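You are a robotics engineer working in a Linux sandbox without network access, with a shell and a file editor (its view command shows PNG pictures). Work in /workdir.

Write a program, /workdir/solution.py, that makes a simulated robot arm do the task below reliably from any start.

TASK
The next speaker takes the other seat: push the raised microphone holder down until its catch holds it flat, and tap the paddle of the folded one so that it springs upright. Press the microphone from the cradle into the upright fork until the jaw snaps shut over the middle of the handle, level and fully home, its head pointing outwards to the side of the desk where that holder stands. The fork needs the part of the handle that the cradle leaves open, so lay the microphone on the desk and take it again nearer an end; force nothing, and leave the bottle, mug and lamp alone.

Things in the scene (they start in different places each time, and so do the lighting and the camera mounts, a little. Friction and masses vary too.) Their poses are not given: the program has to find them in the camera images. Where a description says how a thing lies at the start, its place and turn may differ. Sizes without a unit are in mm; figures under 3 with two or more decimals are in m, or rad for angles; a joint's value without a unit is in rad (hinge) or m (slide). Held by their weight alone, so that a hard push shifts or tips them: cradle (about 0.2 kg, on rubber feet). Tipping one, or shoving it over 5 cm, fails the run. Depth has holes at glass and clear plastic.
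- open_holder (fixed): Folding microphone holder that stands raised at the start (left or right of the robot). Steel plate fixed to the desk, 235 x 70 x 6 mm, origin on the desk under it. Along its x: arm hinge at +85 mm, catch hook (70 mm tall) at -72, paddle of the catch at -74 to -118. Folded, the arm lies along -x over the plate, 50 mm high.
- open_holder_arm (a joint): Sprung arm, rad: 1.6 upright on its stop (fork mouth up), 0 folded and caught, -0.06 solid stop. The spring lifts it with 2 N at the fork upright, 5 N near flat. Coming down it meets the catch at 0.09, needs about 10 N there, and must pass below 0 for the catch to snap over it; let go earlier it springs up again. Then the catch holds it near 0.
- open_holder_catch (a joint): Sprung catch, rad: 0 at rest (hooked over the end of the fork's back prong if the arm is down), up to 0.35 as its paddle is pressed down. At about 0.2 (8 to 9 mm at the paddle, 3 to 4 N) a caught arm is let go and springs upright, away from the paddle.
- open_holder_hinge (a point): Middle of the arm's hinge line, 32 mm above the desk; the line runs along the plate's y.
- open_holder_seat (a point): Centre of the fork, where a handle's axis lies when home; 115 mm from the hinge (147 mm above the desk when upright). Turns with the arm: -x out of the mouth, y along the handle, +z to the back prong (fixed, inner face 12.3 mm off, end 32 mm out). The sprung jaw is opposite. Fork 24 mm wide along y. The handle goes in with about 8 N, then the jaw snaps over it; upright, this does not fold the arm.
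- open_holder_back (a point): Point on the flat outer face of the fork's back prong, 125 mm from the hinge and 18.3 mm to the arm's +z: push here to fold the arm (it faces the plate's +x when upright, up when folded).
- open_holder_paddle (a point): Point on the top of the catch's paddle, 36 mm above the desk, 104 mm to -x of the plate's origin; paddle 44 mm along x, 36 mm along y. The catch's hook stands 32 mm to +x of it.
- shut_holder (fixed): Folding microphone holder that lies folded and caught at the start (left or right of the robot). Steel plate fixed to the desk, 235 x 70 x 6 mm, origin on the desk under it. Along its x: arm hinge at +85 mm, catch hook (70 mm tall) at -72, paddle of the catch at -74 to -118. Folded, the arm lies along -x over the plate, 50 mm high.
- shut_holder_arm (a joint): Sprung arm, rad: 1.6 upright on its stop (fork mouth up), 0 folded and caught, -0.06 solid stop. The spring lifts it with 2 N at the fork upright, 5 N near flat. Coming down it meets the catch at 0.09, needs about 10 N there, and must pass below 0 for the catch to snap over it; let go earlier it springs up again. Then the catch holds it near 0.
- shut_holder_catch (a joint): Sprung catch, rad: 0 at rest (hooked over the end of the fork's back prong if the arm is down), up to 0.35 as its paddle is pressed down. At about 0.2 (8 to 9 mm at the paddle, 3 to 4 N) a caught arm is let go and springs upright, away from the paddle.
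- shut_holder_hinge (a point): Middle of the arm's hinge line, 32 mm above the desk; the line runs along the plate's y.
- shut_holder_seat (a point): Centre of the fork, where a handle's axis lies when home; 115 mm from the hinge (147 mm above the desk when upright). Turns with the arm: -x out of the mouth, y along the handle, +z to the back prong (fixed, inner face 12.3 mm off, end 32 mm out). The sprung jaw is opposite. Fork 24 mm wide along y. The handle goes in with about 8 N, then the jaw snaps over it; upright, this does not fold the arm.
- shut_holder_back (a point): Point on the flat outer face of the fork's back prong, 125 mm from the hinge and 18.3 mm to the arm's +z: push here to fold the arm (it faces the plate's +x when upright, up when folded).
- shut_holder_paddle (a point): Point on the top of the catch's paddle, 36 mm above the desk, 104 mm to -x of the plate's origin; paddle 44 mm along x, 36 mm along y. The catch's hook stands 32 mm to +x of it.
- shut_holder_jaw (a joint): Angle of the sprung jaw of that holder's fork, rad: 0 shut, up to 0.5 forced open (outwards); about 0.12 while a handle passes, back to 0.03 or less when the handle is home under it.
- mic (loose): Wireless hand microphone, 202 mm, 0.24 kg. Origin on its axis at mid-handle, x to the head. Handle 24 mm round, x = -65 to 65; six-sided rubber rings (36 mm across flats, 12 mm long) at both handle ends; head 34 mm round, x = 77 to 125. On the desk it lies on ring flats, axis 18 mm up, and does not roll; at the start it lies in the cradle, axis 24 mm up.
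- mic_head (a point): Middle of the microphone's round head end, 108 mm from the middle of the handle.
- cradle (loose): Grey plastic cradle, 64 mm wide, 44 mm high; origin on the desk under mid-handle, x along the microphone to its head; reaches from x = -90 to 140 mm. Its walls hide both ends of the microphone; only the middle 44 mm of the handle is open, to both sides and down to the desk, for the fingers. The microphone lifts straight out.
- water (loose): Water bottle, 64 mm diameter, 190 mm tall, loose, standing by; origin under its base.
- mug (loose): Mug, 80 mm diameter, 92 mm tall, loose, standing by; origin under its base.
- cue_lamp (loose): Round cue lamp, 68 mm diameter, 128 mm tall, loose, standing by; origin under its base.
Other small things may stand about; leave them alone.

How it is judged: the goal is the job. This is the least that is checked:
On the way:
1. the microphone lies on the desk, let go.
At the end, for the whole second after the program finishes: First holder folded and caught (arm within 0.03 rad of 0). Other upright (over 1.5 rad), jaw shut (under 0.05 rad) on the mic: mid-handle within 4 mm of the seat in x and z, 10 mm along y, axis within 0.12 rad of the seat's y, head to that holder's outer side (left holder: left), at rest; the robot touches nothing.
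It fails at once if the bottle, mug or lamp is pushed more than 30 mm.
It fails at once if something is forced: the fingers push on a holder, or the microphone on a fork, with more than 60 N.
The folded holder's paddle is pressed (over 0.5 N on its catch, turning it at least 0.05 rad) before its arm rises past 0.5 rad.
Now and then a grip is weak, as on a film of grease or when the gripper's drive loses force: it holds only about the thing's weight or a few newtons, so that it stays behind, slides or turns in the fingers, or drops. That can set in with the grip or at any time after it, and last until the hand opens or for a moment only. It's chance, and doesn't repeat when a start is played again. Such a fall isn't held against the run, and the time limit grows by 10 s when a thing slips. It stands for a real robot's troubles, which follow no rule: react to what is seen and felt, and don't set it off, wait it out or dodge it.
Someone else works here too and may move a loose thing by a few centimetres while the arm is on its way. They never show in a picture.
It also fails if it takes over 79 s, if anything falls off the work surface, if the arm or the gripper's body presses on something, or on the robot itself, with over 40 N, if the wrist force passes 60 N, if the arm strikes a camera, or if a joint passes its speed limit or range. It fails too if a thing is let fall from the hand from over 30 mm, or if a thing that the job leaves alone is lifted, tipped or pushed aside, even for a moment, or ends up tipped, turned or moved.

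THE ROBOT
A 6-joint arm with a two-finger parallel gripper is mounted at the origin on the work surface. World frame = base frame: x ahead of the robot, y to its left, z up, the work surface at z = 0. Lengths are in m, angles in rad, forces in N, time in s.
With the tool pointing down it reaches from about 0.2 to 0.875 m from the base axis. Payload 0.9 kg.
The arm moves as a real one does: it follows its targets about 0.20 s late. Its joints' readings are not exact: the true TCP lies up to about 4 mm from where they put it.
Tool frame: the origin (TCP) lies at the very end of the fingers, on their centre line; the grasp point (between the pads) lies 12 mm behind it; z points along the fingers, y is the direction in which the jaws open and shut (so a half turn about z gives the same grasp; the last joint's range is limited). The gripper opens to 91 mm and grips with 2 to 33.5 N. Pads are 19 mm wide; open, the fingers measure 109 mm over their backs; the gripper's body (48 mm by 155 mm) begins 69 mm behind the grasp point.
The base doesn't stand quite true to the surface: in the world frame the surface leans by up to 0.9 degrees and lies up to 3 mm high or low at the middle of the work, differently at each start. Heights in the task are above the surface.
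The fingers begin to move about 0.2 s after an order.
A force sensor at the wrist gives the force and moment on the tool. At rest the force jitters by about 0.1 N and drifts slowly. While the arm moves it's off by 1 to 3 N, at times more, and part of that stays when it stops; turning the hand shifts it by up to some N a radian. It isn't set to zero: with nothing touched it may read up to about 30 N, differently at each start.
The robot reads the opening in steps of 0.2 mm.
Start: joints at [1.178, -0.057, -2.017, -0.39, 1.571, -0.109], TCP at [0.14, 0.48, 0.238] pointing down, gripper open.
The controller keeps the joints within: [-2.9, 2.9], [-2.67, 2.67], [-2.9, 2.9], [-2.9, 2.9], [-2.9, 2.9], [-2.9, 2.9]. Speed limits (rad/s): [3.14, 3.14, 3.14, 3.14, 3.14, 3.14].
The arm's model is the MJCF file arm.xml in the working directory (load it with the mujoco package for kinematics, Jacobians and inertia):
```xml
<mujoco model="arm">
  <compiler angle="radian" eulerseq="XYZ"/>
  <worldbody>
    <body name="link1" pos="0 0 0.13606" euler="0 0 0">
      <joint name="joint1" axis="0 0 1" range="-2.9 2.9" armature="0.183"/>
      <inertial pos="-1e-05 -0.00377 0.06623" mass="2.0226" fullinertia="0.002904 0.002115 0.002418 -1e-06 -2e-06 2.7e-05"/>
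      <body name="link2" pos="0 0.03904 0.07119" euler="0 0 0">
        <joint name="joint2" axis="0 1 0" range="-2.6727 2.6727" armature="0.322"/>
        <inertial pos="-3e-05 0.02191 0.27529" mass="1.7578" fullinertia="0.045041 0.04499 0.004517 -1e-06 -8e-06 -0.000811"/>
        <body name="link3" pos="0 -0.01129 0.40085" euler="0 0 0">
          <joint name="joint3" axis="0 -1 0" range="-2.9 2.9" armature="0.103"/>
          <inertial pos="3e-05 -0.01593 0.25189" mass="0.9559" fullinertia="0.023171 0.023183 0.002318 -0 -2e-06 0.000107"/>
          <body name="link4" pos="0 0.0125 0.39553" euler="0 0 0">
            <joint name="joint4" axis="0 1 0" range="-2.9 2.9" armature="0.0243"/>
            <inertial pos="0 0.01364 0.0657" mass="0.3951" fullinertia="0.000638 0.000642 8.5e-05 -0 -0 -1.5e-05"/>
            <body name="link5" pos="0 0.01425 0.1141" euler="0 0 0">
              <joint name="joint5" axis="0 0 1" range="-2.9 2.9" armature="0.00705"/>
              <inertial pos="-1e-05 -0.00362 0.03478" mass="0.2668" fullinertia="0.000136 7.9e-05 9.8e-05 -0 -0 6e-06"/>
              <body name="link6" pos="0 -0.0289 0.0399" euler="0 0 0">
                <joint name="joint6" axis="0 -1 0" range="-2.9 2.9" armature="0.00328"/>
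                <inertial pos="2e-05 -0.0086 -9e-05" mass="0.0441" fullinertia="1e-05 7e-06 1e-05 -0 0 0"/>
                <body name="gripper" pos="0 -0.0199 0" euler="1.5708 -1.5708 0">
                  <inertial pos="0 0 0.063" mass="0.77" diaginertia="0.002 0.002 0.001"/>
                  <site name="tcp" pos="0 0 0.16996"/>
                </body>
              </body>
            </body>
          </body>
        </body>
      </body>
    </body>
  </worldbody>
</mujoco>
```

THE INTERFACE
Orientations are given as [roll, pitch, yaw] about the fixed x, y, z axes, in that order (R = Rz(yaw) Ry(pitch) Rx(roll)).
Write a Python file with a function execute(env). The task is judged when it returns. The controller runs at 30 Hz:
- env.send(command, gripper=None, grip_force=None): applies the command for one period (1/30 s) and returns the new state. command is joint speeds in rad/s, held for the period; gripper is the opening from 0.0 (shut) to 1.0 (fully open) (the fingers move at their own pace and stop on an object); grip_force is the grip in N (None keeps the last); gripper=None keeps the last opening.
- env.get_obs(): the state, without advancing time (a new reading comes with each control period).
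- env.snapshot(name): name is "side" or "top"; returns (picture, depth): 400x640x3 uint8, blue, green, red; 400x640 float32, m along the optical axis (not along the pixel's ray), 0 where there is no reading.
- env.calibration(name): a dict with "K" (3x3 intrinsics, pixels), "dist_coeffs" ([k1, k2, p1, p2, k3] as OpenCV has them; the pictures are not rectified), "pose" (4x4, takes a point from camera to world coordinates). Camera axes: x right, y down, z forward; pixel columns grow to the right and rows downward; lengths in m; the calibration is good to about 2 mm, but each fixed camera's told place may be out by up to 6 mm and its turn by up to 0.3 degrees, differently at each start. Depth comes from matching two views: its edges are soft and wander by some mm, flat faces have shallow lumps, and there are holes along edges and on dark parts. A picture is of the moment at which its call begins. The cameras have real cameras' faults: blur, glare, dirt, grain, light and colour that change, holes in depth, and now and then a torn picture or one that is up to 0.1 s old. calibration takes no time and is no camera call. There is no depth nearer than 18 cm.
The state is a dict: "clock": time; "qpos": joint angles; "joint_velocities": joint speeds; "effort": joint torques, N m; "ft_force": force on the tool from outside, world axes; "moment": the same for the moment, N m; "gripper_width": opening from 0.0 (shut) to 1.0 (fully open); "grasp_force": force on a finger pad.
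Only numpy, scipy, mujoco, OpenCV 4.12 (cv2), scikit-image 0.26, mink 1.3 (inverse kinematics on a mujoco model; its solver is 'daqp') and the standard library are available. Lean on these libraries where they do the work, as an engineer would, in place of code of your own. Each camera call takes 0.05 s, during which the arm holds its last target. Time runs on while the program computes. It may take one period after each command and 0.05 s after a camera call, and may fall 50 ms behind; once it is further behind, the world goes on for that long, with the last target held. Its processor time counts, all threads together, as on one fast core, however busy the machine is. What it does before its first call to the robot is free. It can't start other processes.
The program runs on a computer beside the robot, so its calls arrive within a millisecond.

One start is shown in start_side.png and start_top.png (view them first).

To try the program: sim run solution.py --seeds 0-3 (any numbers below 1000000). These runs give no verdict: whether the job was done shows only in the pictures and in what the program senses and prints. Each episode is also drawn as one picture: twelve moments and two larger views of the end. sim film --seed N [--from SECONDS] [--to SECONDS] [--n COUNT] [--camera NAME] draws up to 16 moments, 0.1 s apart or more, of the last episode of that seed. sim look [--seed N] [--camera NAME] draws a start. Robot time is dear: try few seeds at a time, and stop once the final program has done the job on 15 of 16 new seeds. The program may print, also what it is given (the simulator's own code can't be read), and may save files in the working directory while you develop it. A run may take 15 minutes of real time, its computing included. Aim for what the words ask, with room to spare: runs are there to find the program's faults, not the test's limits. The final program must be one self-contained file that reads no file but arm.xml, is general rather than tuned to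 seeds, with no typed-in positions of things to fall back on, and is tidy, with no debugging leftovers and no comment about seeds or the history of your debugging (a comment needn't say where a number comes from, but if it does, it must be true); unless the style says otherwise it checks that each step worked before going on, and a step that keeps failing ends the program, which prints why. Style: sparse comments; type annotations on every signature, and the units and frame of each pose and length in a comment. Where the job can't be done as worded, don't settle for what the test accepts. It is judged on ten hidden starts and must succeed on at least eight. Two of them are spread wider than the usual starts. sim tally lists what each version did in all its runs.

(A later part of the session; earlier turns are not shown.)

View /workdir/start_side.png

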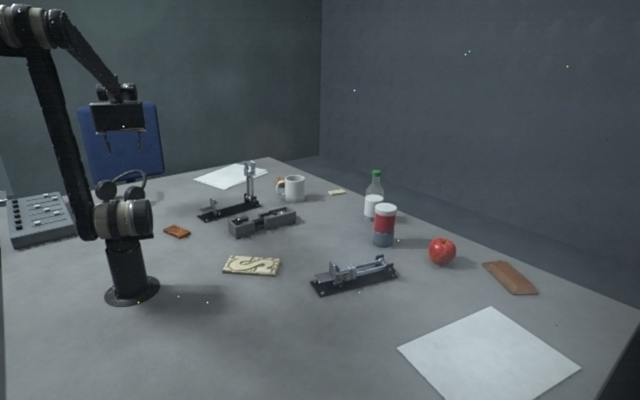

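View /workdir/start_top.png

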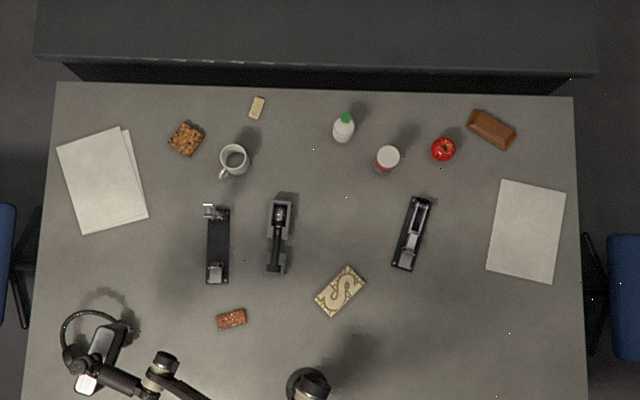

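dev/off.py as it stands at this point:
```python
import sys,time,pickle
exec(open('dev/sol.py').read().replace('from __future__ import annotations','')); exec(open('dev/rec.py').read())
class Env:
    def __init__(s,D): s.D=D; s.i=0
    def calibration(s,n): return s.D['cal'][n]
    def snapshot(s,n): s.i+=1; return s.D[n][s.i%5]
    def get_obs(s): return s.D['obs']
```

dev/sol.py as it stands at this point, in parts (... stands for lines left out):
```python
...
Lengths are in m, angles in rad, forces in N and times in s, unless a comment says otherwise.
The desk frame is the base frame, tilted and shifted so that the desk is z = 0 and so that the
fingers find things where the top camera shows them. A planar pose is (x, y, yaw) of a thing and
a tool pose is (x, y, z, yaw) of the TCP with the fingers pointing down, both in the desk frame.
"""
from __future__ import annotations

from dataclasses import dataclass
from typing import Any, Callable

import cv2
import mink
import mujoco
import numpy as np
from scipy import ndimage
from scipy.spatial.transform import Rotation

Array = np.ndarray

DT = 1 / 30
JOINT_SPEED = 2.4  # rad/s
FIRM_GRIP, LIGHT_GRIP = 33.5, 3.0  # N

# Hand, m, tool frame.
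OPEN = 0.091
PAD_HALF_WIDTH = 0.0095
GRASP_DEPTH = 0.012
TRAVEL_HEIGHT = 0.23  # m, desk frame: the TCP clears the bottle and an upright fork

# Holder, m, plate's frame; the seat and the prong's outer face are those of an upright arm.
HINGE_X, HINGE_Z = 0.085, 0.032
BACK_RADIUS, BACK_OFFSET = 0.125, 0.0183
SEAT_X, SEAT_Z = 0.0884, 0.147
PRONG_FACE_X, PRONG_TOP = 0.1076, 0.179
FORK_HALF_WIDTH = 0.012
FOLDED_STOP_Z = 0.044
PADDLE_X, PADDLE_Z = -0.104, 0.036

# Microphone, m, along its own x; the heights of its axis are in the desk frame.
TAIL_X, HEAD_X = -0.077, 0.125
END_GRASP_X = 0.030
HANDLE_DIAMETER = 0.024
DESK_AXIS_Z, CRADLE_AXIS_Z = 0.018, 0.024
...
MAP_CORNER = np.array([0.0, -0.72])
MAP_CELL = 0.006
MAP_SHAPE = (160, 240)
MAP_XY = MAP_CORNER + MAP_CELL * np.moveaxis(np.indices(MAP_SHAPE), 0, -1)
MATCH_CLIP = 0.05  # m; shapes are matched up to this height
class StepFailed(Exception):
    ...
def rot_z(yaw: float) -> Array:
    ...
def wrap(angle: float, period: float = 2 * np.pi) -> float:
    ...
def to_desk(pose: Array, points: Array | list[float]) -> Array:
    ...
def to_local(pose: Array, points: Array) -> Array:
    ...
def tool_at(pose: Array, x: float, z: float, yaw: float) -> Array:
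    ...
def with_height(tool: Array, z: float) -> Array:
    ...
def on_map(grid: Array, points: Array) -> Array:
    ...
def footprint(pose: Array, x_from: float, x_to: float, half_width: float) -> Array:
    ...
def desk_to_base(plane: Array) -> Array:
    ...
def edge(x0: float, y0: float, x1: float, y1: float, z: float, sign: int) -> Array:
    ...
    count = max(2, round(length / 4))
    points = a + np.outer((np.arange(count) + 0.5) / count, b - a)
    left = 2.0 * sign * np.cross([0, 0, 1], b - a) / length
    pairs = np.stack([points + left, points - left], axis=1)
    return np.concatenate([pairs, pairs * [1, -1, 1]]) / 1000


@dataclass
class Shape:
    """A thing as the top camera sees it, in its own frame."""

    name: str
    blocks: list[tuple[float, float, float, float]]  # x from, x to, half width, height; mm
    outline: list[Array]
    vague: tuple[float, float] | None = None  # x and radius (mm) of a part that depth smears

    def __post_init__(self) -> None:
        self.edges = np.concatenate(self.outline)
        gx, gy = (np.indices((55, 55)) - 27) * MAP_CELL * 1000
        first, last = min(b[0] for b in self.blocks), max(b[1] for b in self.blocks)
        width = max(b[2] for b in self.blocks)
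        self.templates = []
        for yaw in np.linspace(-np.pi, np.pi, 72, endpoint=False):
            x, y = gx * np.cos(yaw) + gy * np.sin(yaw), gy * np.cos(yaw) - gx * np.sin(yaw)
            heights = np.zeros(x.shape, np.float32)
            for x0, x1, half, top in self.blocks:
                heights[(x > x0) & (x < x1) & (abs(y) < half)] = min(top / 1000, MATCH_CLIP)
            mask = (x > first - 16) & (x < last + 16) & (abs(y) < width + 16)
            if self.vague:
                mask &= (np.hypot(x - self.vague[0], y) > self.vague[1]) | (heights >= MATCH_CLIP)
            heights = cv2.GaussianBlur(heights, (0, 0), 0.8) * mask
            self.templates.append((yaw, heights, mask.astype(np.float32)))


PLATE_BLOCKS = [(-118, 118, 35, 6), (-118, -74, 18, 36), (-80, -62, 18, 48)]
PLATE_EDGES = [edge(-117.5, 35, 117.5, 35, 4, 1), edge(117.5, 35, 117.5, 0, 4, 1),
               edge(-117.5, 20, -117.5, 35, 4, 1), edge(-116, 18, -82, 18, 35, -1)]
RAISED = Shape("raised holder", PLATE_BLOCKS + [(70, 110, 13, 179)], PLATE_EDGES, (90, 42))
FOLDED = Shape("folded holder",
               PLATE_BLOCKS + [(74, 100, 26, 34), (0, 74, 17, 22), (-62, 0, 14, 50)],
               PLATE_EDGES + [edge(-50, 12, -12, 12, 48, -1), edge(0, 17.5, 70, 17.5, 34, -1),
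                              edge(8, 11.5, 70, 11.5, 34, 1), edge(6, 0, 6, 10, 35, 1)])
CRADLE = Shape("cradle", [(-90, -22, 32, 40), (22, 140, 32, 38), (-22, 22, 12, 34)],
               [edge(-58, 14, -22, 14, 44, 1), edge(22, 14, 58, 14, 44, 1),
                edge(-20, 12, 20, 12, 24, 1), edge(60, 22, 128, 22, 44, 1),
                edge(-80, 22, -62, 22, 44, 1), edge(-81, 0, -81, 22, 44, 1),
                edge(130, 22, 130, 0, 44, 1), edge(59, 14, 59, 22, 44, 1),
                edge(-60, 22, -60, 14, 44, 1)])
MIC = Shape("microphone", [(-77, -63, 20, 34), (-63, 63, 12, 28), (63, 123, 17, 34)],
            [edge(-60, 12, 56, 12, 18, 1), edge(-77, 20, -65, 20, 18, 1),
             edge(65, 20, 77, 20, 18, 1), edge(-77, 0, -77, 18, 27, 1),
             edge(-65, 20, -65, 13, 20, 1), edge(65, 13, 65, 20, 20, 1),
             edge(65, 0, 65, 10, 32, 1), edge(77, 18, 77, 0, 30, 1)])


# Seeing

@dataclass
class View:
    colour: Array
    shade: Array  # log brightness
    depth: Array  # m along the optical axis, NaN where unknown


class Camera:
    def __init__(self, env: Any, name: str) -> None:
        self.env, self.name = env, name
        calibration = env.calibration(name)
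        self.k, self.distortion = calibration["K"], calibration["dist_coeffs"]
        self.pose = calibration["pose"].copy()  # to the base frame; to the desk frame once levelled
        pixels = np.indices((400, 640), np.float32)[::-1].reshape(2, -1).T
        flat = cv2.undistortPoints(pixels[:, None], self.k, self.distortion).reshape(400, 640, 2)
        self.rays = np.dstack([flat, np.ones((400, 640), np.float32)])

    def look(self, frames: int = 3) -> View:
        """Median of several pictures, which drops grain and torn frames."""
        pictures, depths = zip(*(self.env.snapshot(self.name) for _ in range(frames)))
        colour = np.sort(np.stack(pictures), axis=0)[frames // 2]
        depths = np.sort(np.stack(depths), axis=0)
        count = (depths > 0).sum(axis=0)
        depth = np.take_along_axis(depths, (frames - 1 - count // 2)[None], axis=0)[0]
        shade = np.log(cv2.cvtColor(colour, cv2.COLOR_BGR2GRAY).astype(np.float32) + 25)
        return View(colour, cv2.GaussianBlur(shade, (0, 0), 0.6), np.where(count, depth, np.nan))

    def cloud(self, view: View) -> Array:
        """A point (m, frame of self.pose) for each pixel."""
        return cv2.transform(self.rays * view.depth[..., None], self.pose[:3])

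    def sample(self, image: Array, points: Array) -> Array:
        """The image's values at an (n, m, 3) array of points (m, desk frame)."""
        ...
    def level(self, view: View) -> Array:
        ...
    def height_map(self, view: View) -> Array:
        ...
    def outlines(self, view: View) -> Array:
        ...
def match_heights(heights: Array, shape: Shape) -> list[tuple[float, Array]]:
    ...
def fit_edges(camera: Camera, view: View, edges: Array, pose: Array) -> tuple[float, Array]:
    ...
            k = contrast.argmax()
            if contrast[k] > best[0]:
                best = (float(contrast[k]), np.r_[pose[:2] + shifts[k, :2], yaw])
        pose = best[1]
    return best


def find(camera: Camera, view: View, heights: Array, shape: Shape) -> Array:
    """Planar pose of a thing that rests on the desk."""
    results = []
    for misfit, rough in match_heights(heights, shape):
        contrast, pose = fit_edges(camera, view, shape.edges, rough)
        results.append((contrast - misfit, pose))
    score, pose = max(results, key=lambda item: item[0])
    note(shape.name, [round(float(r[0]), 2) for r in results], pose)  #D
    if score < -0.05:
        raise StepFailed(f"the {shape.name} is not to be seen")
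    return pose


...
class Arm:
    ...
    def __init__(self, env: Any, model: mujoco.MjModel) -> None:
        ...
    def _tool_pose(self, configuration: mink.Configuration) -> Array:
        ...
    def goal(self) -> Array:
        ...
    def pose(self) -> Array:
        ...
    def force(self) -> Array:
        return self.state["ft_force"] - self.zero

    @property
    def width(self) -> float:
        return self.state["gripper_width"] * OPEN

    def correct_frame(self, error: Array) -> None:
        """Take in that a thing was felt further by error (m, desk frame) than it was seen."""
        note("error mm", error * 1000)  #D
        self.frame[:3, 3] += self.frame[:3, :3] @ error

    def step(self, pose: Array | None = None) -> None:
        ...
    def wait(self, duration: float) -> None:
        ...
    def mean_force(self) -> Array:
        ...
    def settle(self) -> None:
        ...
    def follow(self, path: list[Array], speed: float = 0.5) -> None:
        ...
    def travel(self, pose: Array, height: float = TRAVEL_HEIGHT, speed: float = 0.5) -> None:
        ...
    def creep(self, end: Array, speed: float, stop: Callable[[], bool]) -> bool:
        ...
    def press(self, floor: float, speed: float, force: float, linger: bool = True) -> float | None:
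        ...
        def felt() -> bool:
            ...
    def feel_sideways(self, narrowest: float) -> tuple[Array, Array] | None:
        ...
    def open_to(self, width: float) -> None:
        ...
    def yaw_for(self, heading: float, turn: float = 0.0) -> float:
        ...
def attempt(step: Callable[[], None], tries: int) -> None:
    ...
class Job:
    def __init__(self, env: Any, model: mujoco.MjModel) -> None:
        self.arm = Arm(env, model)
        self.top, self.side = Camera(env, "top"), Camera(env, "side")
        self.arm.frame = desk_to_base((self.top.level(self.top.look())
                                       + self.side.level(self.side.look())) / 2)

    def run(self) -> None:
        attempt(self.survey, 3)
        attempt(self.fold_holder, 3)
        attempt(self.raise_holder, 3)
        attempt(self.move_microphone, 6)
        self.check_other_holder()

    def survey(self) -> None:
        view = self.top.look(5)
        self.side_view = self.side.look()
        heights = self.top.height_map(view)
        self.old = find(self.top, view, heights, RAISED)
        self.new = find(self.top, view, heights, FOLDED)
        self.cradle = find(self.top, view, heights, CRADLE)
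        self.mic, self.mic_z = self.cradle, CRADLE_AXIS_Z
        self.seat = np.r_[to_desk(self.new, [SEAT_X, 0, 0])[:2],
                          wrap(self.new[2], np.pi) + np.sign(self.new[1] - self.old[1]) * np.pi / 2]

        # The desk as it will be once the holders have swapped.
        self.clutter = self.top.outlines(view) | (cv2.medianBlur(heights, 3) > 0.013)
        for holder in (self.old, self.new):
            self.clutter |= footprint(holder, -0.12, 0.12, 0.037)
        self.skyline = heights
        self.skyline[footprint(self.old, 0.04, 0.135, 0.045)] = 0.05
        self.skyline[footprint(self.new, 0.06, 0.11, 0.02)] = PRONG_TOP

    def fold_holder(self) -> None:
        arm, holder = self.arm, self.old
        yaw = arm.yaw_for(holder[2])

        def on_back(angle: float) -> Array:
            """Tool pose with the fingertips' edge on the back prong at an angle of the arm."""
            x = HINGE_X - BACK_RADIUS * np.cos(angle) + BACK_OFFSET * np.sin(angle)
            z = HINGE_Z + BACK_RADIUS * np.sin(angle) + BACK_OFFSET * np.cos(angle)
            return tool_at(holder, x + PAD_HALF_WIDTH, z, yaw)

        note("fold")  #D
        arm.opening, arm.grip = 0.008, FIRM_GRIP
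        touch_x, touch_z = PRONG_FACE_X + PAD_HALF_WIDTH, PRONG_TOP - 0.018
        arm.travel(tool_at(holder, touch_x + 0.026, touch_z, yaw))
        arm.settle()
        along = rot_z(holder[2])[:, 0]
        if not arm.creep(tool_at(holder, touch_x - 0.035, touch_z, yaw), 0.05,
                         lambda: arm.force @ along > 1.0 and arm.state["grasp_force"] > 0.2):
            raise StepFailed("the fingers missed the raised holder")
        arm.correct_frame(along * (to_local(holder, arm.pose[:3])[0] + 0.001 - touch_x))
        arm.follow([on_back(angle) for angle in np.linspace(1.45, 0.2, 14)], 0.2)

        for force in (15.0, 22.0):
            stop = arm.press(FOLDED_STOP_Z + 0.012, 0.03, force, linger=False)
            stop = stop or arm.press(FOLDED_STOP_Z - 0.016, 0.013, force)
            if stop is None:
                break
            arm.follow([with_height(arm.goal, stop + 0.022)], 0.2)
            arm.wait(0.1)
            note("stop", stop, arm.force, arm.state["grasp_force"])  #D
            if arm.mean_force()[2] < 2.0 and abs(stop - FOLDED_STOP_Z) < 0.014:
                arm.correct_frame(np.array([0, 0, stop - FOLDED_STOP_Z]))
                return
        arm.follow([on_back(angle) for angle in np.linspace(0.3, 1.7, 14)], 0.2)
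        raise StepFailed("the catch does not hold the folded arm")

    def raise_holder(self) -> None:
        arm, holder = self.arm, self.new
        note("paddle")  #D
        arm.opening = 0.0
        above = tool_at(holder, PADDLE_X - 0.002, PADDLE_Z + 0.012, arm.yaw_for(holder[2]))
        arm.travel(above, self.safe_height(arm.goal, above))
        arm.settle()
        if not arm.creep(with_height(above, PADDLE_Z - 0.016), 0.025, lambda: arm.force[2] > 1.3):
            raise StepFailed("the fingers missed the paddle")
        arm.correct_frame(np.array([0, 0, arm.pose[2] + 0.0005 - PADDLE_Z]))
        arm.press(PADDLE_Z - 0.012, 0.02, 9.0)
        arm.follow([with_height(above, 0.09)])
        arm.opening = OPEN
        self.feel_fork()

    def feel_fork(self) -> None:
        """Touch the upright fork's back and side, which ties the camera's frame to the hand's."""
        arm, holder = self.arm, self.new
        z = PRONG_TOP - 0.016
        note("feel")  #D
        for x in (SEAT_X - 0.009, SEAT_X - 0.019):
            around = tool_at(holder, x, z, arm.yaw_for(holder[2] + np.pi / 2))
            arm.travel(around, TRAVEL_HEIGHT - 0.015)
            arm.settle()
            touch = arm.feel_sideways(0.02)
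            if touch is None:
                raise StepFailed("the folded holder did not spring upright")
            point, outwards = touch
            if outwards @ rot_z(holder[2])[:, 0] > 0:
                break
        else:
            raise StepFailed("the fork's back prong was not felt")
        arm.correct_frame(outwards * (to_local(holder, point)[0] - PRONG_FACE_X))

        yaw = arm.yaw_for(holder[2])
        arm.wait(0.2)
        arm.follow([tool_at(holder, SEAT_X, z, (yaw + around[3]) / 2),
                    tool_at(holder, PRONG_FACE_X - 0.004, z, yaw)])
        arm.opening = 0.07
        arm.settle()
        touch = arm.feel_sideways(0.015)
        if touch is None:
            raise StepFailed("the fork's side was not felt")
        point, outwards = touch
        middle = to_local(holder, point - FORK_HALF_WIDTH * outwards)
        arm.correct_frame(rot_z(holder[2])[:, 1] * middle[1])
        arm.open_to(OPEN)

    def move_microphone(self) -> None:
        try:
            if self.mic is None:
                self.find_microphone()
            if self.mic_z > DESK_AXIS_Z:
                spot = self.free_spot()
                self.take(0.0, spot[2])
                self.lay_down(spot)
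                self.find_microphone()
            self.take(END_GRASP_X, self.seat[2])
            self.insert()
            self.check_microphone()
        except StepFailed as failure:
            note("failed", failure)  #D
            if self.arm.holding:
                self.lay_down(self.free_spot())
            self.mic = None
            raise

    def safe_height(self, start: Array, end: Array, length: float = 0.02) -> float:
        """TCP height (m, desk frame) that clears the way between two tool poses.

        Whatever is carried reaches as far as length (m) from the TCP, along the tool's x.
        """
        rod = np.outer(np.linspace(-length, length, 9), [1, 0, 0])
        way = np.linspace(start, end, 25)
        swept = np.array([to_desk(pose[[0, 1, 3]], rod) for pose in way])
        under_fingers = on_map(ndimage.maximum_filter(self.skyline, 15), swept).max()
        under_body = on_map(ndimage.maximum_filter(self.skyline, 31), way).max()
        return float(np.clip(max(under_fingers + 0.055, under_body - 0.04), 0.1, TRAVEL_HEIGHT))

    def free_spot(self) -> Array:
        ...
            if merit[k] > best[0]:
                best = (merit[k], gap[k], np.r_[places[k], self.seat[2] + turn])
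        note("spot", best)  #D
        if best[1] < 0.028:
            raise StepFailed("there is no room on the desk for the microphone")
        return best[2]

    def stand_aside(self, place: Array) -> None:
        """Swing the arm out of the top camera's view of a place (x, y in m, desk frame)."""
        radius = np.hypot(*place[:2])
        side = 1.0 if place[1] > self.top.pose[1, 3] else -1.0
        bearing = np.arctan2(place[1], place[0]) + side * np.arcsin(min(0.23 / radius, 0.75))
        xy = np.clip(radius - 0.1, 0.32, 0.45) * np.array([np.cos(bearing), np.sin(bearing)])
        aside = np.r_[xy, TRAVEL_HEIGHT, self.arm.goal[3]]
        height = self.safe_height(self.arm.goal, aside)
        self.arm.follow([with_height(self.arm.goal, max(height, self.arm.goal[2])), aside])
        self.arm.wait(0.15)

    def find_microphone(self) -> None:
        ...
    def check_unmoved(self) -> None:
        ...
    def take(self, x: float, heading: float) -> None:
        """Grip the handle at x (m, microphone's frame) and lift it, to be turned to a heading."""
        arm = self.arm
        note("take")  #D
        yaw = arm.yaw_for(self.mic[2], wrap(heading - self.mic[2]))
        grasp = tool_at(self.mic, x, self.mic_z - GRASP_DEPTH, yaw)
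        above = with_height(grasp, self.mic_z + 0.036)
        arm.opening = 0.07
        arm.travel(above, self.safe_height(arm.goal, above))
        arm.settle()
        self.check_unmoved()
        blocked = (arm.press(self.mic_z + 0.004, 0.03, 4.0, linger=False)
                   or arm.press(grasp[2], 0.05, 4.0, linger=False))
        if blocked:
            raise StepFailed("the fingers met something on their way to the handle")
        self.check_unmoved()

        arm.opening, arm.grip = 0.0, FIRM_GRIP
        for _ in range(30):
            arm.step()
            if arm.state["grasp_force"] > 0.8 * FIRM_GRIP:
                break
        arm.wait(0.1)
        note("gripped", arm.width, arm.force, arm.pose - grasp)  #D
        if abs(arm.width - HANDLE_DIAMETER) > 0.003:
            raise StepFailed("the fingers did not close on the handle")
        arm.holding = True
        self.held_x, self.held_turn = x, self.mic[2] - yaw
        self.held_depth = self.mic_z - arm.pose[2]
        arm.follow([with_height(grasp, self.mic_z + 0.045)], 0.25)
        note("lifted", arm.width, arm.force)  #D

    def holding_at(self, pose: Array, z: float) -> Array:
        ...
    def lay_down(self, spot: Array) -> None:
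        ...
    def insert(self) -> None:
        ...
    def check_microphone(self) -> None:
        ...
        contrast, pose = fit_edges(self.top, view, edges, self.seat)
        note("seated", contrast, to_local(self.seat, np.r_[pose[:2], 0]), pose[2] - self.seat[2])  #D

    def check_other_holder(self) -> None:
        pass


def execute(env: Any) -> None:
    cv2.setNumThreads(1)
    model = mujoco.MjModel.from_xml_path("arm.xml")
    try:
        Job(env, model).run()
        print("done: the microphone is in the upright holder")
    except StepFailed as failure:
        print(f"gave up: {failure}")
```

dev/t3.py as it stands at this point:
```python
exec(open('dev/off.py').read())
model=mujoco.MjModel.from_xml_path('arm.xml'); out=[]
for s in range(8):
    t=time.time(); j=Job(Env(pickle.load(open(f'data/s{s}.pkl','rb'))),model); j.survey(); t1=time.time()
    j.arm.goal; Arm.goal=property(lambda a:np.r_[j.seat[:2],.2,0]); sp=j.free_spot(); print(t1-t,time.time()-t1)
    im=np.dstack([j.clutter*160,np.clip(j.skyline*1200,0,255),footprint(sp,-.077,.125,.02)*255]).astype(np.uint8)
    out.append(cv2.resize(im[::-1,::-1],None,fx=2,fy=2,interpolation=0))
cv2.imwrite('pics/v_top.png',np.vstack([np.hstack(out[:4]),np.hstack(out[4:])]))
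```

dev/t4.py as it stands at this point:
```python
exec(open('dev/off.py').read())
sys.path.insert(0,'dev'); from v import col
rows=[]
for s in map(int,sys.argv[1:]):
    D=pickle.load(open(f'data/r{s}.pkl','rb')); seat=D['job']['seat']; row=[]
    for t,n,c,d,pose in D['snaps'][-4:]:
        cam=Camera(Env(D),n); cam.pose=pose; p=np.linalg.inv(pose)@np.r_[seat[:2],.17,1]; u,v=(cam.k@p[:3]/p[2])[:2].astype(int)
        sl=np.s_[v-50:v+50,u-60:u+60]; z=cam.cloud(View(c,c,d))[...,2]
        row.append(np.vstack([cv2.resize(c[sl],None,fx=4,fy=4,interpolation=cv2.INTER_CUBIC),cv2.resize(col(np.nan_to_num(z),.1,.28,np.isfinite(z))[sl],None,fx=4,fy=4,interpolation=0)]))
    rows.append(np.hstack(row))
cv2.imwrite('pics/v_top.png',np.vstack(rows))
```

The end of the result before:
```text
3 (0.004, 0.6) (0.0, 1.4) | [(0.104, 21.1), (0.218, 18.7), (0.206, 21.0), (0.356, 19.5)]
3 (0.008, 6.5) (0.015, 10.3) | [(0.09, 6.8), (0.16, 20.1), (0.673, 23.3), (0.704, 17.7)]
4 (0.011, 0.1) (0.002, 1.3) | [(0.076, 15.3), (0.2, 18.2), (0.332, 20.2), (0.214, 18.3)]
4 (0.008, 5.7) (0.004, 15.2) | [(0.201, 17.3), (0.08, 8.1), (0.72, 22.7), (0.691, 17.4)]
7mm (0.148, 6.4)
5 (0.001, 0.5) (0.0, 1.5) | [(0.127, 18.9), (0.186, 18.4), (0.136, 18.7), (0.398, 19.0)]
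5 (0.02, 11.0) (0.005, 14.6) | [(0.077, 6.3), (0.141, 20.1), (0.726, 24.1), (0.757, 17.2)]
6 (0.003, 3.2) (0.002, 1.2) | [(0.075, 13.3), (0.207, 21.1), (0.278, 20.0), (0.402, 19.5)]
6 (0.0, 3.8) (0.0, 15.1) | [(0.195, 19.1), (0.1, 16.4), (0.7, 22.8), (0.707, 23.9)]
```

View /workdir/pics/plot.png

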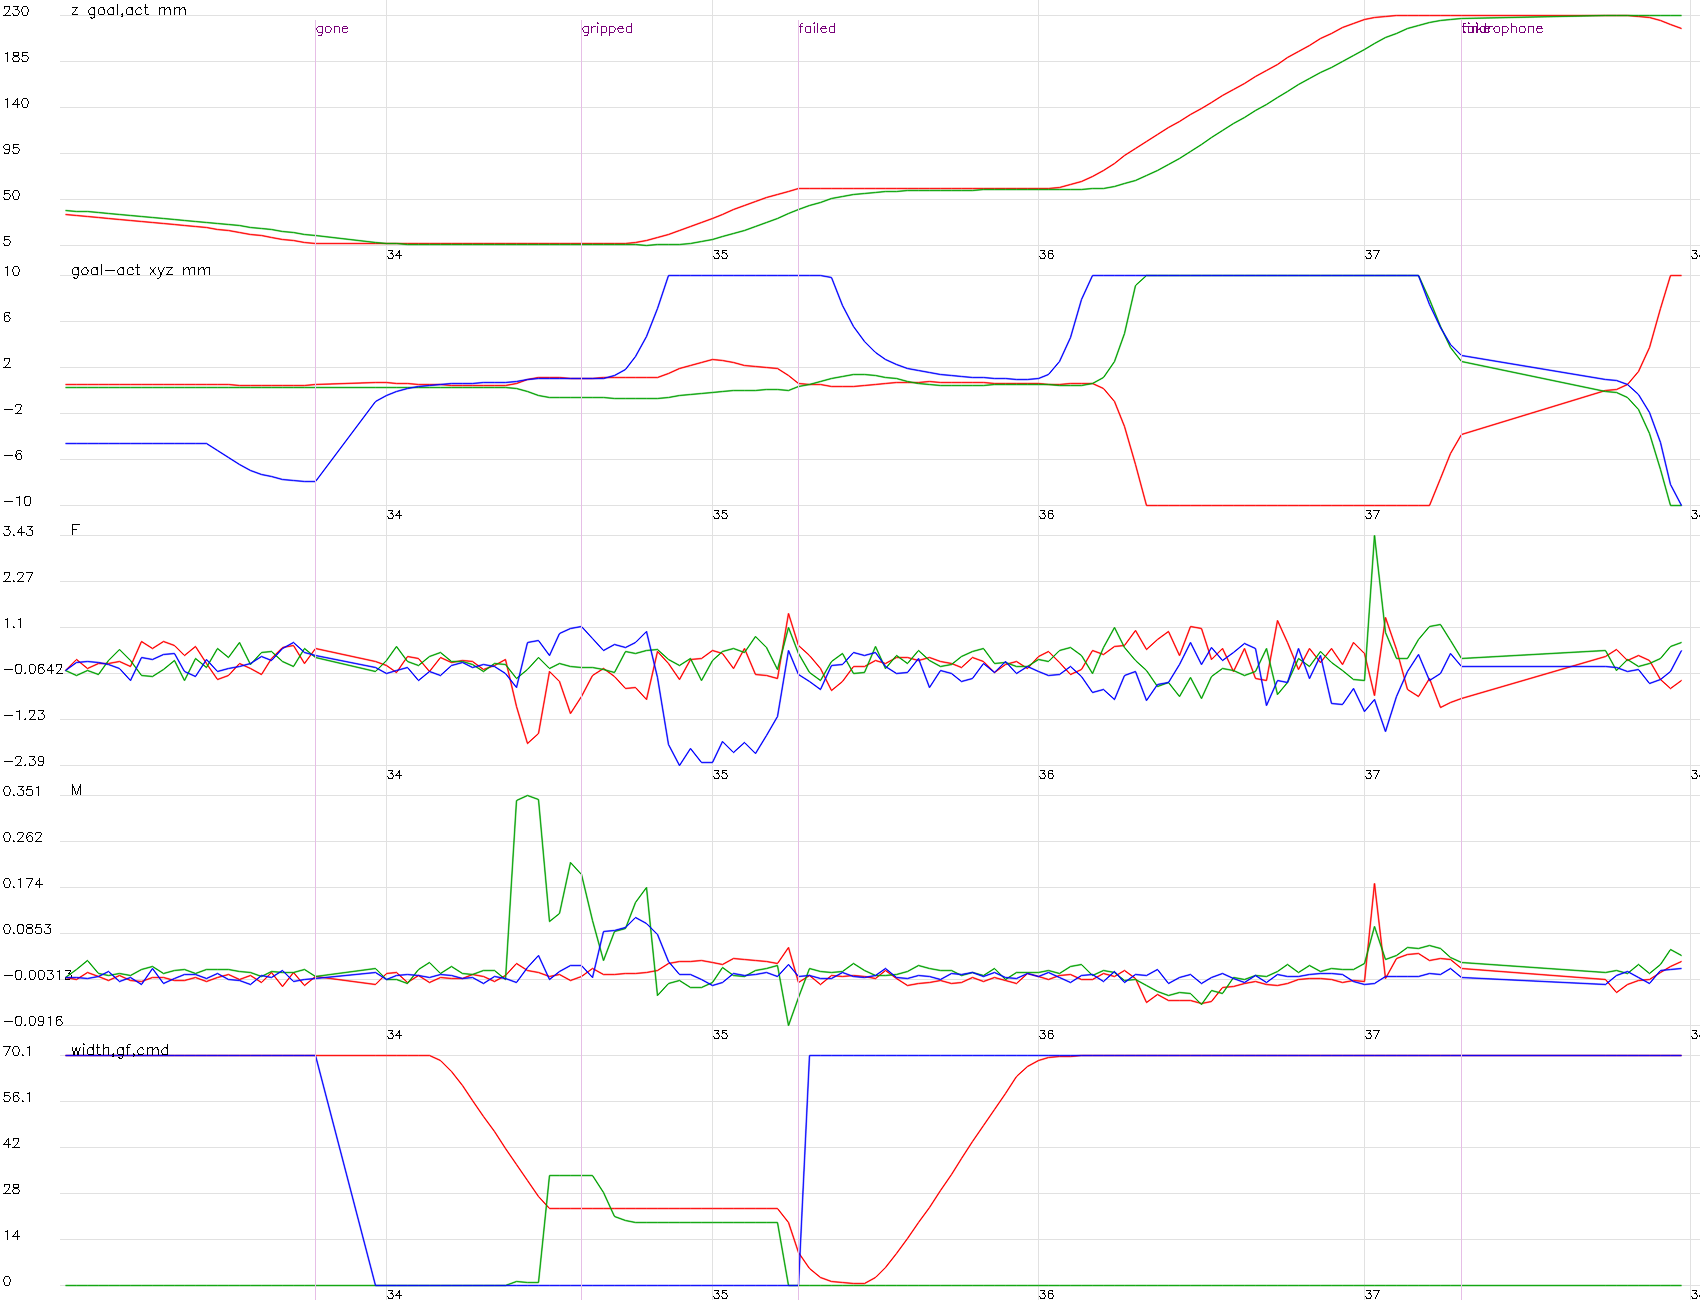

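```bash
cd /workdir; python - <<'E'
s=open('dev/sol.py').read()
def rep(a,b):
    global s
    assert s.count(a)==1,(a,s.count(a)); s=s.replace(a,b)
rep('''# Holder, m, plate's frame; the seat and the prong's outer face are those of an upright arm.
''','''# Holder, m, plate's frame. The seat and the back prong's outer face are those of an upright arm;
# their x is as measured from the plate's outline.
''')
rep('SEAT_X, SEAT_Z = 0.0884, 0.147','SEAT_X, SEAT_Z = 0.094, 0.147')
rep('PRONG_FACE_X, PRONG_TOP = 0.1076, 0.179','PRONG_FACE_X, PRONG_TOP = 0.1127, 0.179')
rep('FIRM_GRIP, LIGHT_GRIP = 33.5, 3.0  # N','FIRM_GRIP, PIVOT_GRIP, LIGHT_GRIP = 33.5, 12.0, 3.0  # N')
rep('OPEN = 0.091\n','OPEN, AROUND_HANDLE = 0.091, 0.07\n')
rep('''    def correct_frame(''','''    def touching(self, direction: Array) -> bool:
        """Whether the fingers are pushed along a unit direction (desk frame)."""
        return self.force @ direction > (0.8 if self.state["grasp_force"] > 0.2 else 3.0)

    def correct_frame(''')
rep('''        if not arm.creep(tool_at(holder, touch_x - 0.035, touch_z, yaw), 0.05,
                         lambda: arm.force @ along > 1.0 and arm.state["grasp_force"] > 0.2):''',
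'''        if not arm.creep(tool_at(holder, touch_x - 0.035, touch_z, yaw), 0.05,
                         lambda: arm.touching(along)):''')
rep('''0.025, lambda: arm.force[2] > 1.3):''','''0.025, lambda: arm.touching(UP)):''')
rep('arm.correct_frame(np.array([0, 0, arm.pose[2] + 0.0005 - PADDLE_Z]))','arm.correct_frame(UP * (arm.pose[2] + 0.0005 - PADDLE_Z))')
rep('arm.correct_frame(np.array([0, 0, stop - FOLDED_STOP_Z]))','arm.correct_frame(UP * (stop - FOLDED_STOP_Z))')
rep('DT = 1 / 30\n','DT = 1 / 30\nUP = np.array([0.0, 0.0, 1.0])\n')
rep('''# Moving
''','''@dataclass
class Lie:
    """How the microphone lies: planar pose, height of mid-handle (m, desk frame), rise of its x."""

    pose: Array
    z: float
    slope: float = 0.0


def fit_microphone(camera: Camera, view: View, heights: Array, rough: Array) -> tuple[float, Lie]:
    """Contrast and lie of a microphone near a planar pose, at whatever height the map shows."""
    x = np.r_[-0.07:-0.025:8j, 0.025:0.11:14j]
    across = np.stack(np.meshgrid(x, [-0.006, 0, 0.006], [0]), axis=-1).reshape(3, -1, 3)
    radius = np.where(abs(x) < 0.063, HANDLE_DIAMETER / 2, 0.016)
    pose = rough
    for _ in range(2):
        axis = on_map(heights, to_desk(pose, across)).max(axis=0) - radius
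        slope, z = stats.siegelslopes(axis, x)
        if abs(slope) < 0.07 and z < DESK_AXIS_Z + 0.009:
            slope, z = 0.0, DESK_AXIS_Z
        edges = MIC.edges / [np.hypot(1, slope), 1, 1]
        edges[..., 2] += z - DESK_AXIS_Z + slope * edges[..., 0]
        contrast, pose = fit_edges(camera, view, edges, pose)
    return contrast, Lie(pose, z, slope)


# Moving
''')
rep('from scipy import ndimage\n','from scipy import ndimage, stats\n')
a=s.index('    def run(self)'); b=s.index('    def fold_holder')
s=s[:a]+'''    def run(self) -> None:
        attempt(self.survey, 3)
        attempt(self.fold_holder, 3)
        attempt(self.raise_holder, 3)
        attempt(self.move_microphone, 6)
        if self.old_holder_is_up():
            attempt(self.fold_holder, 2)
            self.arm.follow([with_height(self.arm.goal, TRAVEL_HEIGHT)])

    def survey(self) -> None:
        view = self.top.look(5)
        self.side_view = self.side.look()
        heights = self.top.height_map(view)
        self.old = find(self.top, view, heights, RAISED)
        self.new = find(self.top, view, heights, FOLDED)
        self.cradle = find(self.top, view, heights, CRADLE)
        self.mic: Lie | None = Lie(self.cradle, CRADLE_AXIS_Z)
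        self.in_cradle, self.was_on_desk = True, False
        outwards = wrap(self.new[2], np.pi) + np.sign(self.new[1] - self.old[1]) * np.pi / 2
        self.seat = np.r_[to_desk(self.new, [SEAT_X, 0, 0])[:2], outwards]

        # The desk without the cradle, as it will be once the holders have swapped.
        self.scenery = cv2.medianBlur(heights, 3)
        self.scenery[self.scenery < 0.013] = 0
        self.clutter = ndimage.binary_fill_holes(self.top.outlines(view)) | (self.scenery > 0)
        self.scenery[footprint(self.cradle, -0.1, 0.15, 0.042)] = 0
        for holder, shape in ((self.old, FOLDED), (self.new, RAISED)):
            self.scenery[footprint(holder, -0.125, 0.135, 0.045)] = 0
            self.clutter |= footprint(holder, -0.12, 0.12, 0.037)
            for x_from, x_to, half, top in np.array(shape.blocks) / 1000:
                self.scenery[footprint(holder, x_from, x_to, half + 0.003)] = top

    @property
    def skyline(self) -> Array:
        """Heights (m, desk frame) of everything but the microphone."""
        return np.maximum(self.scenery, 0.044 * footprint(self.cradle, -0.092, 0.142, 0.034))

'''+s[b:]
a=s.index('    def move_microphone'); b=s.index('    def safe_height')
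s=s[:a]+'''    def move_microphone(self) -> None:
        try:
            self.mic = self.mic or self.find_microphone()
            while not self.is_home(self.mic):
                x, opening = self.choose_grasp(self.mic)
                if self.ready_for_fork(self.mic, x):
                    self.take(self.mic, x, opening, self.seat[2])
                    self.insert()
                else:
                    spot = self.free_spot()
                    self.take(self.mic, x, opening, spot[2])
                    self.lay_down(spot)
                self.mic = self.find_microphone()
        except StepFailed as failure:
            note("failed", failure)  #D
            self.mic = None
            if self.arm.holding:
                self.lay_down(self.free_spot())
            raise

'''+s[b:]
a=s.index('    def stand_aside'); b=s.index('def execute')
s=s[:a]+'''    def stand_aside(self, place: Array, side: float) -> None:
        """Swing left (side 1) or right (-1), out of the top view of a place (m, desk frame)."""
        radius = np.hypot(*place[:2])
        bearing = np.arctan2(place[1], place[0]) + side * np.arcsin(min(0.23 / radius, 0.75))
        xy = np.clip(radius - 0.1, 0.32, 0.45) * np.array([np.cos(bearing), np.sin(bearing)])
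        start = self.arm.goal
        yaw = np.clip(start[3], bearing - 2.6, bearing + 2.6)
        aside = np.r_[xy, TRAVEL_HEIGHT, yaw]
        height = max(self.safe_height(start, aside), min(start[2] + 0.08, TRAVEL_HEIGHT))
        self.arm.follow([with_height(start, height), aside])
        self.arm.wait(0.15)

    def find_microphone(self) -> Lie:
        """Stand aside and look for the microphone: in the fork, in the cradle or lying about."""
        self.arm.open_to(max(self.arm.opening, 0.046))
        place = self.arm.goal
        outer = 1.0 if place[1] > self.top.pose[1, 3] else -1.0
        for side in (outer, -outer):
            self.stand_aside(place, side)
            note("find")  #D
            self.side_view = self.side.look()
            self.top_view = self.top.look()
            mic = self.recognise(self.top_view)
            note("found", mic)  #D
            if mic:
                return mic
        raise StepFailed("the microphone is not to be seen")

    def recognise(self, view: View) -> Lie | None:
        heights = self.top.height_map(view)
        self.in_cradle = False
        beside_fork = footprint(self.seat, -0.06, 0.1, 0.01) & ~footprint(self.seat, -0.03, 0.03, 1)
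        if np.median(heights[beside_fork]) > 0.1:
            contrast, mic = fit_microphone(self.top, view, heights, self.seat)
            note("fork", contrast, to_local(self.seat, np.r_[mic.pose[:2], mic.z]), mic.pose[2] - self.seat[2], mic.slope)  #D
            if contrast > 0.2:
                return mic

        with suppress(StepFailed):
            self.cradle = find(self.top, view, heights, CRADLE, near=self.cradle)
        in_gap = float(np.median(heights[footprint(self.cradle, -0.014, 0.014, 0.007)]))
        note("gap", in_gap)  #D
        if not 0.022 < in_gap < 0.046:
            added = heights > ndimage.maximum_filter(self.skyline, 2) + 0.015
            fits = []
            for misfit, rough in match_heights(added * np.float32(0.032), MIC):
                contrast, mic = fit_microphone(self.top, view, heights, rough)
                fits.append((contrast - misfit, mic))
            note("mic", [round(float(f[0]), 2) for f in fits])  #D
            score, mic = max(fits, key=lambda fit: fit[0])
            if score > -0.15:
                return mic
        if 0.022 < in_gap < 0.08:
            self.in_cradle = True
            return Lie(self.cradle, CRADLE_AXIS_Z if in_gap < 0.046 else in_gap - 0.012)
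        return None

    def is_home(self, mic: Lie) -> bool:
        along, across, height = to_local(self.seat, np.r_[mic.pose[:2], mic.z])
        return (abs(along) < 0.007 and abs(across) < 0.007 and abs(height - SEAT_Z) < 0.013
                and np.hypot(wrap(mic.pose[2] - self.seat[2]), mic.slope) < 0.1)

    def old_holder_is_up(self) -> bool:
        heights = self.top.height_map(self.top_view)
        return bool(np.median(heights[footprint(self.old, 0.08, 0.11, 0.01)]) > 0.1)

    def choose_grasp(self, mic: Lie) -> tuple[float, float]:
        """Where to take the handle (x, microphone's frame) and the opening to come in with, m."""
        if self.in_cradle:
            return 0.0, AROUND_HANDLE
        if mic.z > 0.11:
            along = to_local(self.seat, np.r_[mic.pose[:2], 0])[0]
            return float(np.clip(END_GRASP_X - along, END_GRASP_X, 0.052)), AROUND_HANDLE
        skyline, options = self.skyline, []
        for x in (END_GRASP_X, 0.045, 0.015, 0.0, -0.015, -0.03, -0.045):
            tips = mic.z + mic.slope * x - GRASP_DEPTH
            palm = skyline[footprint(mic.pose, x - 0.03, x + 0.03, 0.085)].max() - 0.075
            for opening in (AROUND_HANDLE, 0.046):
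                swept = footprint(mic.pose, x - 0.015, x + 0.015, opening / 2 + 0.014)
                options.append((max(max(skyline[swept].max(), palm) - tips, 0), x, opening))
        return min(options, key=lambda option: option[0])[1:]

    def ready_for_fork(self, mic: Lie, x: float) -> bool:
        """Whether the microphone has lain on the desk and can be taken level, clear of its middle."""
        rings = to_desk(mic.pose, [[-0.07, 0, 0], [0.07, 0, 0]])
        self.was_on_desk |= mic.z == DESK_AXIS_Z and not on_map(self.clutter, rings).any()
        return self.was_on_desk and x >= END_GRASP_X and abs(mic.slope) < 0.1

    def check_unmoved(self, mic: Lie) -> None:
        """The side camera must not see through where the microphone was when it was found."""
        before, now = self.side_view, self.side.look()
        x, y, z = np.moveaxis(to_local(mic.pose, self.side.cloud(before)), -1, 0)
        was_there = (x > -0.11) & (x < 0.16) & (abs(y) < 0.05) & (z > 0.014) & (z < 0.06)
        further = (now.depth - before.depth)[was_there]
        note("gone", (further > 0.022).sum() / max(1, (further > -0.02).sum()), was_there.sum())  #D
        if (further > 0.022).sum() > 0.045 * (further > -0.02).sum() + 2:
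            raise StepFailed("the microphone has been moved")

    def take(self, mic: Lie, x: float, opening: float, heading: float) -> None:
        """Grip the handle at x (m, microphone's frame) and lift it, to be turned to a heading."""
        arm = self.arm
        note("take", x, opening)  #D
        yaw = arm.yaw_for(mic.pose[2], wrap(heading - mic.pose[2]))
        axis_z = mic.z + mic.slope * x
        grasp = tool_at(mic.pose, x, axis_z - GRASP_DEPTH, yaw)
        above = with_height(grasp, axis_z + 0.034)
        arm.opening = opening
        arm.travel(above, max(self.safe_height(arm.goal, above), axis_z + 0.08))
        arm.settle()
        self.check_unmoved(mic)
        blocked = arm.press(grasp[2], 0.03, 4.0, linger=False)
        if blocked is not None and blocked > grasp[2] + 0.006:
            raise StepFailed("the fingers met something on their way to the handle")
        self.check_unmoved(mic)

        arm.opening, arm.grip = 0.0, FIRM_GRIP
        for _ in range(30):
            arm.step()
            if arm.state["grasp_force"] > 0.8 * FIRM_GRIP:
                break
        arm.wait(0.1)
        note("gripped", arm.width, arm.force, arm.pose - grasp)  #D
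        if abs(arm.width - HANDLE_DIAMETER) > 0.003:
            raise StepFailed("the fingers did not close on the handle")
        arm.holding = True
        self.held_x, self.held_turn = x, mic.pose[2] - yaw
        self.held_depth = axis_z - arm.pose[2]
        arm.follow([with_height(grasp, axis_z + 0.04)], 0.25)

    def holding_at(self, pose: Array, z: float) -> Array:
        """Tool pose that puts the held microphone at a planar pose, its axis at z (m)."""
        return tool_at(pose, self.held_x, z - self.held_depth, wrap(pose[2] - self.held_turn))

    def held_tilt(self) -> float:
        """How far the held microphone has turned in the fingers, head up being positive."""
        tool = self.arm.pose
        skyline = ndimage.maximum_filter(self.skyline, 7)
        angles = []
        for camera in (self.side, self.top):
            points = camera.cloud(camera.look()).reshape(-1, 3)
            points = points[points[:, 2] > 0.02]
            points = points[points[:, 2] > on_map(skyline, points) + 0.012]
            x, y, z = to_local(np.r_[tool[:2], tool[3] + self.held_turn], points).T
            z = z - (tool[2] + self.held_depth + 0.008)  # the cameras see the upper side
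            hand = (abs(x) < 0.04) & (z > -0.02)
            keep = (abs(y) < 0.028) & (np.hypot(x, z) > 0.04) & (np.hypot(x, z) < 0.12) & ~hand
            angles.extend(np.arctan(z[keep] / x[keep]))
        note("tilt", len(angles), np.percentile(angles, [25, 50, 75]) if angles else None)  #D
        return float(np.median(angles)) if len(angles) > 20 else 0.0

    def lay_down(self, spot: Array) -> None:
        arm = self.arm
        note("lay")  #D
        down = self.holding_at(spot, DESK_AXIS_Z)
        height = max(self.safe_height(arm.goal, down, HEAD_X + 0.02), arm.goal[2])
        if arm.goal[2] > 0.11:
            height = TRAVEL_HEIGHT + 0.04
        arm.travel(with_height(down, height), height, 0.35)
        arm.settle()

        # A microphone that hangs askew is turned level about its low end, in a looser grip.
        tilt = self.held_tilt()
        path = [down + [0, 0, 0.014, 0]]
        if abs(tilt) > 0.15:
            low_end = (TAIL_X if tilt > 0 else HEAD_X) - self.held_x
            path = [path[0] + np.r_[rot_z(spot[2]) @ [low_end * (1 - np.cos(angle)), 0,
                                                      abs(low_end) * np.sin(angle)], 0]
                    for angle in np.linspace(abs(tilt), 0, 8)]
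            arm.follow([with_height(path[0], max(height, path[0][2])), path[0] + [0, 0, 0.01, 0]])
            arm.grip = PIVOT_GRIP
        arm.follow(path, 0.35 if len(path) == 1 else 0.15)
        arm.wait(0.15)
        arm.grip = PIVOT_GRIP
        landed = arm.press(down[2] - 0.012, 0.015, 4.0)
        note("laid", landed, down[2])  #D
        if landed is None or landed > down[2] + 0.025:
            raise StepFailed("the microphone did not come down on the desk")
        self.was_on_desk = True
        arm.open_to(AROUND_HANDLE)

    def insert(self) -> None:
        arm = self.arm
        note("insert")  #D
        home = self.holding_at(self.seat, SEAT_Z)
        arm.travel(with_height(home, TRAVEL_HEIGHT - 0.015), TRAVEL_HEIGHT + 0.005, 0.4)
        arm.settle()
        if abs(self.held_tilt()) > 0.17:
            raise StepFailed("the microphone has turned in the fingers")
        # The jaw gives way below this force, so only the bottom of the fork stops the hand.
        force = 13.0
        stop = (arm.press(home[2] + 0.052, 0.1, force, linger=False)
                or arm.press(home[2] + 0.02, 0.03, force, linger=False)
                or arm.press(home[2] - 0.015, 0.014, force))
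        note("home", stop, home, arm.pose)  #D
        if stop is None or abs(stop - home[2] + 0.001) > 0.0065:
            arm.follow([with_height(home, home[2] + 0.06)], 0.15)
            raise StepFailed("the handle did not snap home in the fork")
        arm.follow([with_height(home, stop + 0.001)])
        arm.open_to(AROUND_HANDLE)


'''+s[b:]
rep('from dataclasses','from contextlib import suppress\nfrom dataclasses')
rep('''def find(camera: Camera, view: View, heights: Array, shape: Shape) -> Array:
    """Planar pose of a thing that rests on the desk."""
    results = []
''','''def find(camera: Camera, view: View, heights: Array, shape: Shape,
         near: Array | None = None) -> Array:
    """Planar pose of a thing that rests on the desk, anywhere or close to a planar pose."""
    if near is not None:
        heights = heights * footprint(near, -0.17, 0.22, 0.11)
    results = []
''')
rep('arm.opening = 0.07\n        arm.settle()','arm.opening = 0.07\n        arm.settle()')
open('dev/sol.py','w').write(s)
E
cat > dev/t6.py <<'E'
exec(open('dev/off.py').read())
model=mujoco.MjModel.from_xml_path('arm.xml')
class E2(Env):
    def get_obs(s): return pickle.load(open('data/s0.pkl','rb'))['obs']
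for s in map(int,sys.argv[1:]):
    print('SEED',s); D=pickle.load(open(f'data/r{s}.pkl','rb')); S=D['snaps']; L=D['log']
    def V(x): return View(x[2],cv2.GaussianBlur(np.log(cv2.cvtColor(x[2],6).astype(np.float32)+25),(0,0),.6),x[3])
    q=[V(x) for x in S[:4]]; Camera.look=lambda c,f=3:q.pop(0)
    j=Job(E2(D),model); j.survey()
    tops=[x for x in S[2:] if x[1]=='top']
    for x in tops:
        if x is tops[-2]: continue
        t=time.time(); m=j.recognise(V(x)); print('  ->',round(x[0],1),m,m and (j.is_home(m),j.choose_grasp(m)),round(time.time()-t,2))
    j.top_view=V(tops[-1]); print('up?',j.old_holder_is_up())
    q[:]=[V(S[-4]),V(S[-3])]; pose=L[np.argmin(abs(L[:,0]-S[-4][0])),5:9]; Arm.pose=property(lambda a:pose); j.held_turn=j.seat[2]-pose[3]; j.held_depth=.013
    j.held_tilt()
E
python dev/t6.py 3 4 5 6
```

```text
SEED 3
0.0 raised holder [0.44, -0.19, -0.23] [ 0.523  -0.233   0.1443]
0.0 folded holder [0.59, 0.07, -0.23] [ 0.5626  0.2544 -0.2025]
0.0 cradle [0.72, 0.14, -0.01] [0.4692 0.0466 0.3491]
0.0 cradle [0.72, 0.14, -0.24] [0.4692 0.0466 0.3491]
0.0 gap 0.0344
  -> 0.0 Lie(pose=array([0.4692, 0.0466, 0.3491]), z=0.024, slope=0.0) (np.False_, (0.0, 0.07)) 0.13
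0.0 cradle [0.09, -0.23, -0.39] [0.4696 0.047  0.3461]
0.0 gap 0.0051
0.0 mic [0.37, 0.24, -0.38]
  -> 30.6 Lie(pose=array([0.3394, 0.164 , 1.3763]), z=0.018, slope=0.0) (np.False_, (0.03, 0.07)) 0.29
0.0 fork 0.6495 [ 0.002  -0.0016  0.1413] 0.003 0.0205
  -> 48.6 Lie(pose=array([0.6567, 0.2371, 1.3713]), z=np.float64(0.14134112672082155), slope=np.float64(0.020542896772866498)) (np.True_, (0.03, 0.07)) 0.04
up? False
0.0 tilt 320 [-0.0029  0.0924  0.2549]
SEED 4
0.0 raised holder [0.36, -0.25, -0.43] [0.4616 0.3486 0.0895]
0.0 folded holder [0.62, 0.06, -0.21] [ 0.5058 -0.2614 -0.1995]
0.0 cradle [0.65, 0.09, -0.02] [ 0.5696 -0.062   0.4243]
0.0 cradle [0.65, 0.09, -0.13] [ 0.5696 -0.062   0.4243]
0.0 gap 0.0291
  -> 0.0 Lie(pose=array([ 0.5696, -0.062 ,  0.4243]), z=0.024, slope=0.0) (np.False_, (0.0, 0.07)) 0.13
0.0 cradle [-0.0, -0.32, -0.3] [ 0.5706 -0.0634  0.4163]
0.0 gap 0.0061
0.0 mic [0.34, 0.01, -0.42]
  -> 30.1 Lie(pose=array([ 0.4396,  0.07  , -1.7783]), z=0.018, slope=0.0) (np.False_, (0.03, 0.07)) 0.28
0.0 cradle [0.02, -0.27, -0.3] [ 0.5706 -0.0634  0.4163]
0.0 gap 0.0052
0.0 mic [0.34, -0.01, -0.44]
  -> 37.3 Lie(pose=array([ 0.4466,  0.068 , -1.7703]), z=0.018, slope=0.0) (np.False_, (0.03, 0.07)) 0.29
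0.0 fork 0.6217 [0.0019 0.0008 0.1375] -0.005 0.0537
  -> 54.3 Lie(pose=array([ 0.5983, -0.282 , -1.7753]), z=np.float64(0.1374823563238294), slope=np.float64(0.05366443022679723)) (np.True_, (0.03, 0.07)) 0.04
up? False
0.0 tilt 638 [-0.0125  0.0735  0.1848]
SEED 5
0.0 raised holder [0.29, -0.23, -0.3] [ 0.4908 -0.368  -0.0153]
0.0 folded holder [0.41, -0.05, -0.21] [ 0.4828  0.3926 -0.2708]
0.0 cradle [0.67, 0.08, -0.01] [ 0.535 -0.035  0.018]
0.0 cradle [0.67, 0.08, 0.12] [ 0.535 -0.035  0.018]
0.0 gap 0.0305
  -> 0.0 Lie(pose=array([ 0.535, -0.035,  0.018]), z=0.024, slope=0.0) (np.False_, (0.0, 0.07)) 0.13
0.0 cradle [0.13, -0.18, -0.42] [ 0.5344 -0.0344  0.012 ]
0.0 gap 0.0044
0.0 mic [0.23, 0.12, -0.36]
  -> 31.9 Lie(pose=array([0.5924, 0.1418, 1.296 ]), z=0.018, slope=0.0) (np.False_, (0.03, 0.07)) 0.29
0.0 fork 0.5064 [ 0.0028 -0.0003  0.142 ] 0.01 0.0441
  -> 49.6 Lie(pose=array([0.5744, 0.3701, 1.31  ]), z=np.float64(0.14204462864249218), slope=np.float64(0.044086228563215035)) (np.True_, (0.03, 0.07)) 0.04
up? False
0.0 tilt 299 [0.0219 0.1202 0.284 ]
SEED 6
0.0 raised holder [0.39, -0.3, -0.25] [ 0.461   0.3796 -0.2525]
0.0 folded holder [0.61, 0.09, -0.36] [ 0.4816 -0.199  -0.1003]
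0.0 cradle [0.7, 0.13, 0.01] [0.486  0.0334 0.6871]
0.0 cradle [0.7, 0.13, 0.2] [0.486  0.0334 0.6871]
0.0 gap 0.0318
  -> 0.0 Lie(pose=array([0.486 , 0.0334, 0.6871]), z=0.024, slope=0.0) (np.False_, (0.0, 0.07)) 0.13
0.0 cradle [0.11, -0.2, -0.36] [0.4864 0.0336 0.6881]
0.0 gap 0.0045
0.0 mic [0.42, -0.03, -0.29]
  -> 30.6 Lie(pose=array([ 0.3056, -0.04  , -1.6721]), z=0.018, slope=0.0) (np.False_, (0.03, 0.07)) 0.29
0.0 fork 0.6518 [0.0006 0.0005 0.1433] 0.002 0.0001
  -> 47.3 Lie(pose=array([ 0.5755, -0.209 , -1.6691]), z=np.float64(0.14332438437883566), slope=np.float64(8.954023736636887e-05)) (np.True_, (0.03, 0.07)) 0.04
up? False
0.0 tilt 683 [-0.0671  0.0142  0.0984]
```

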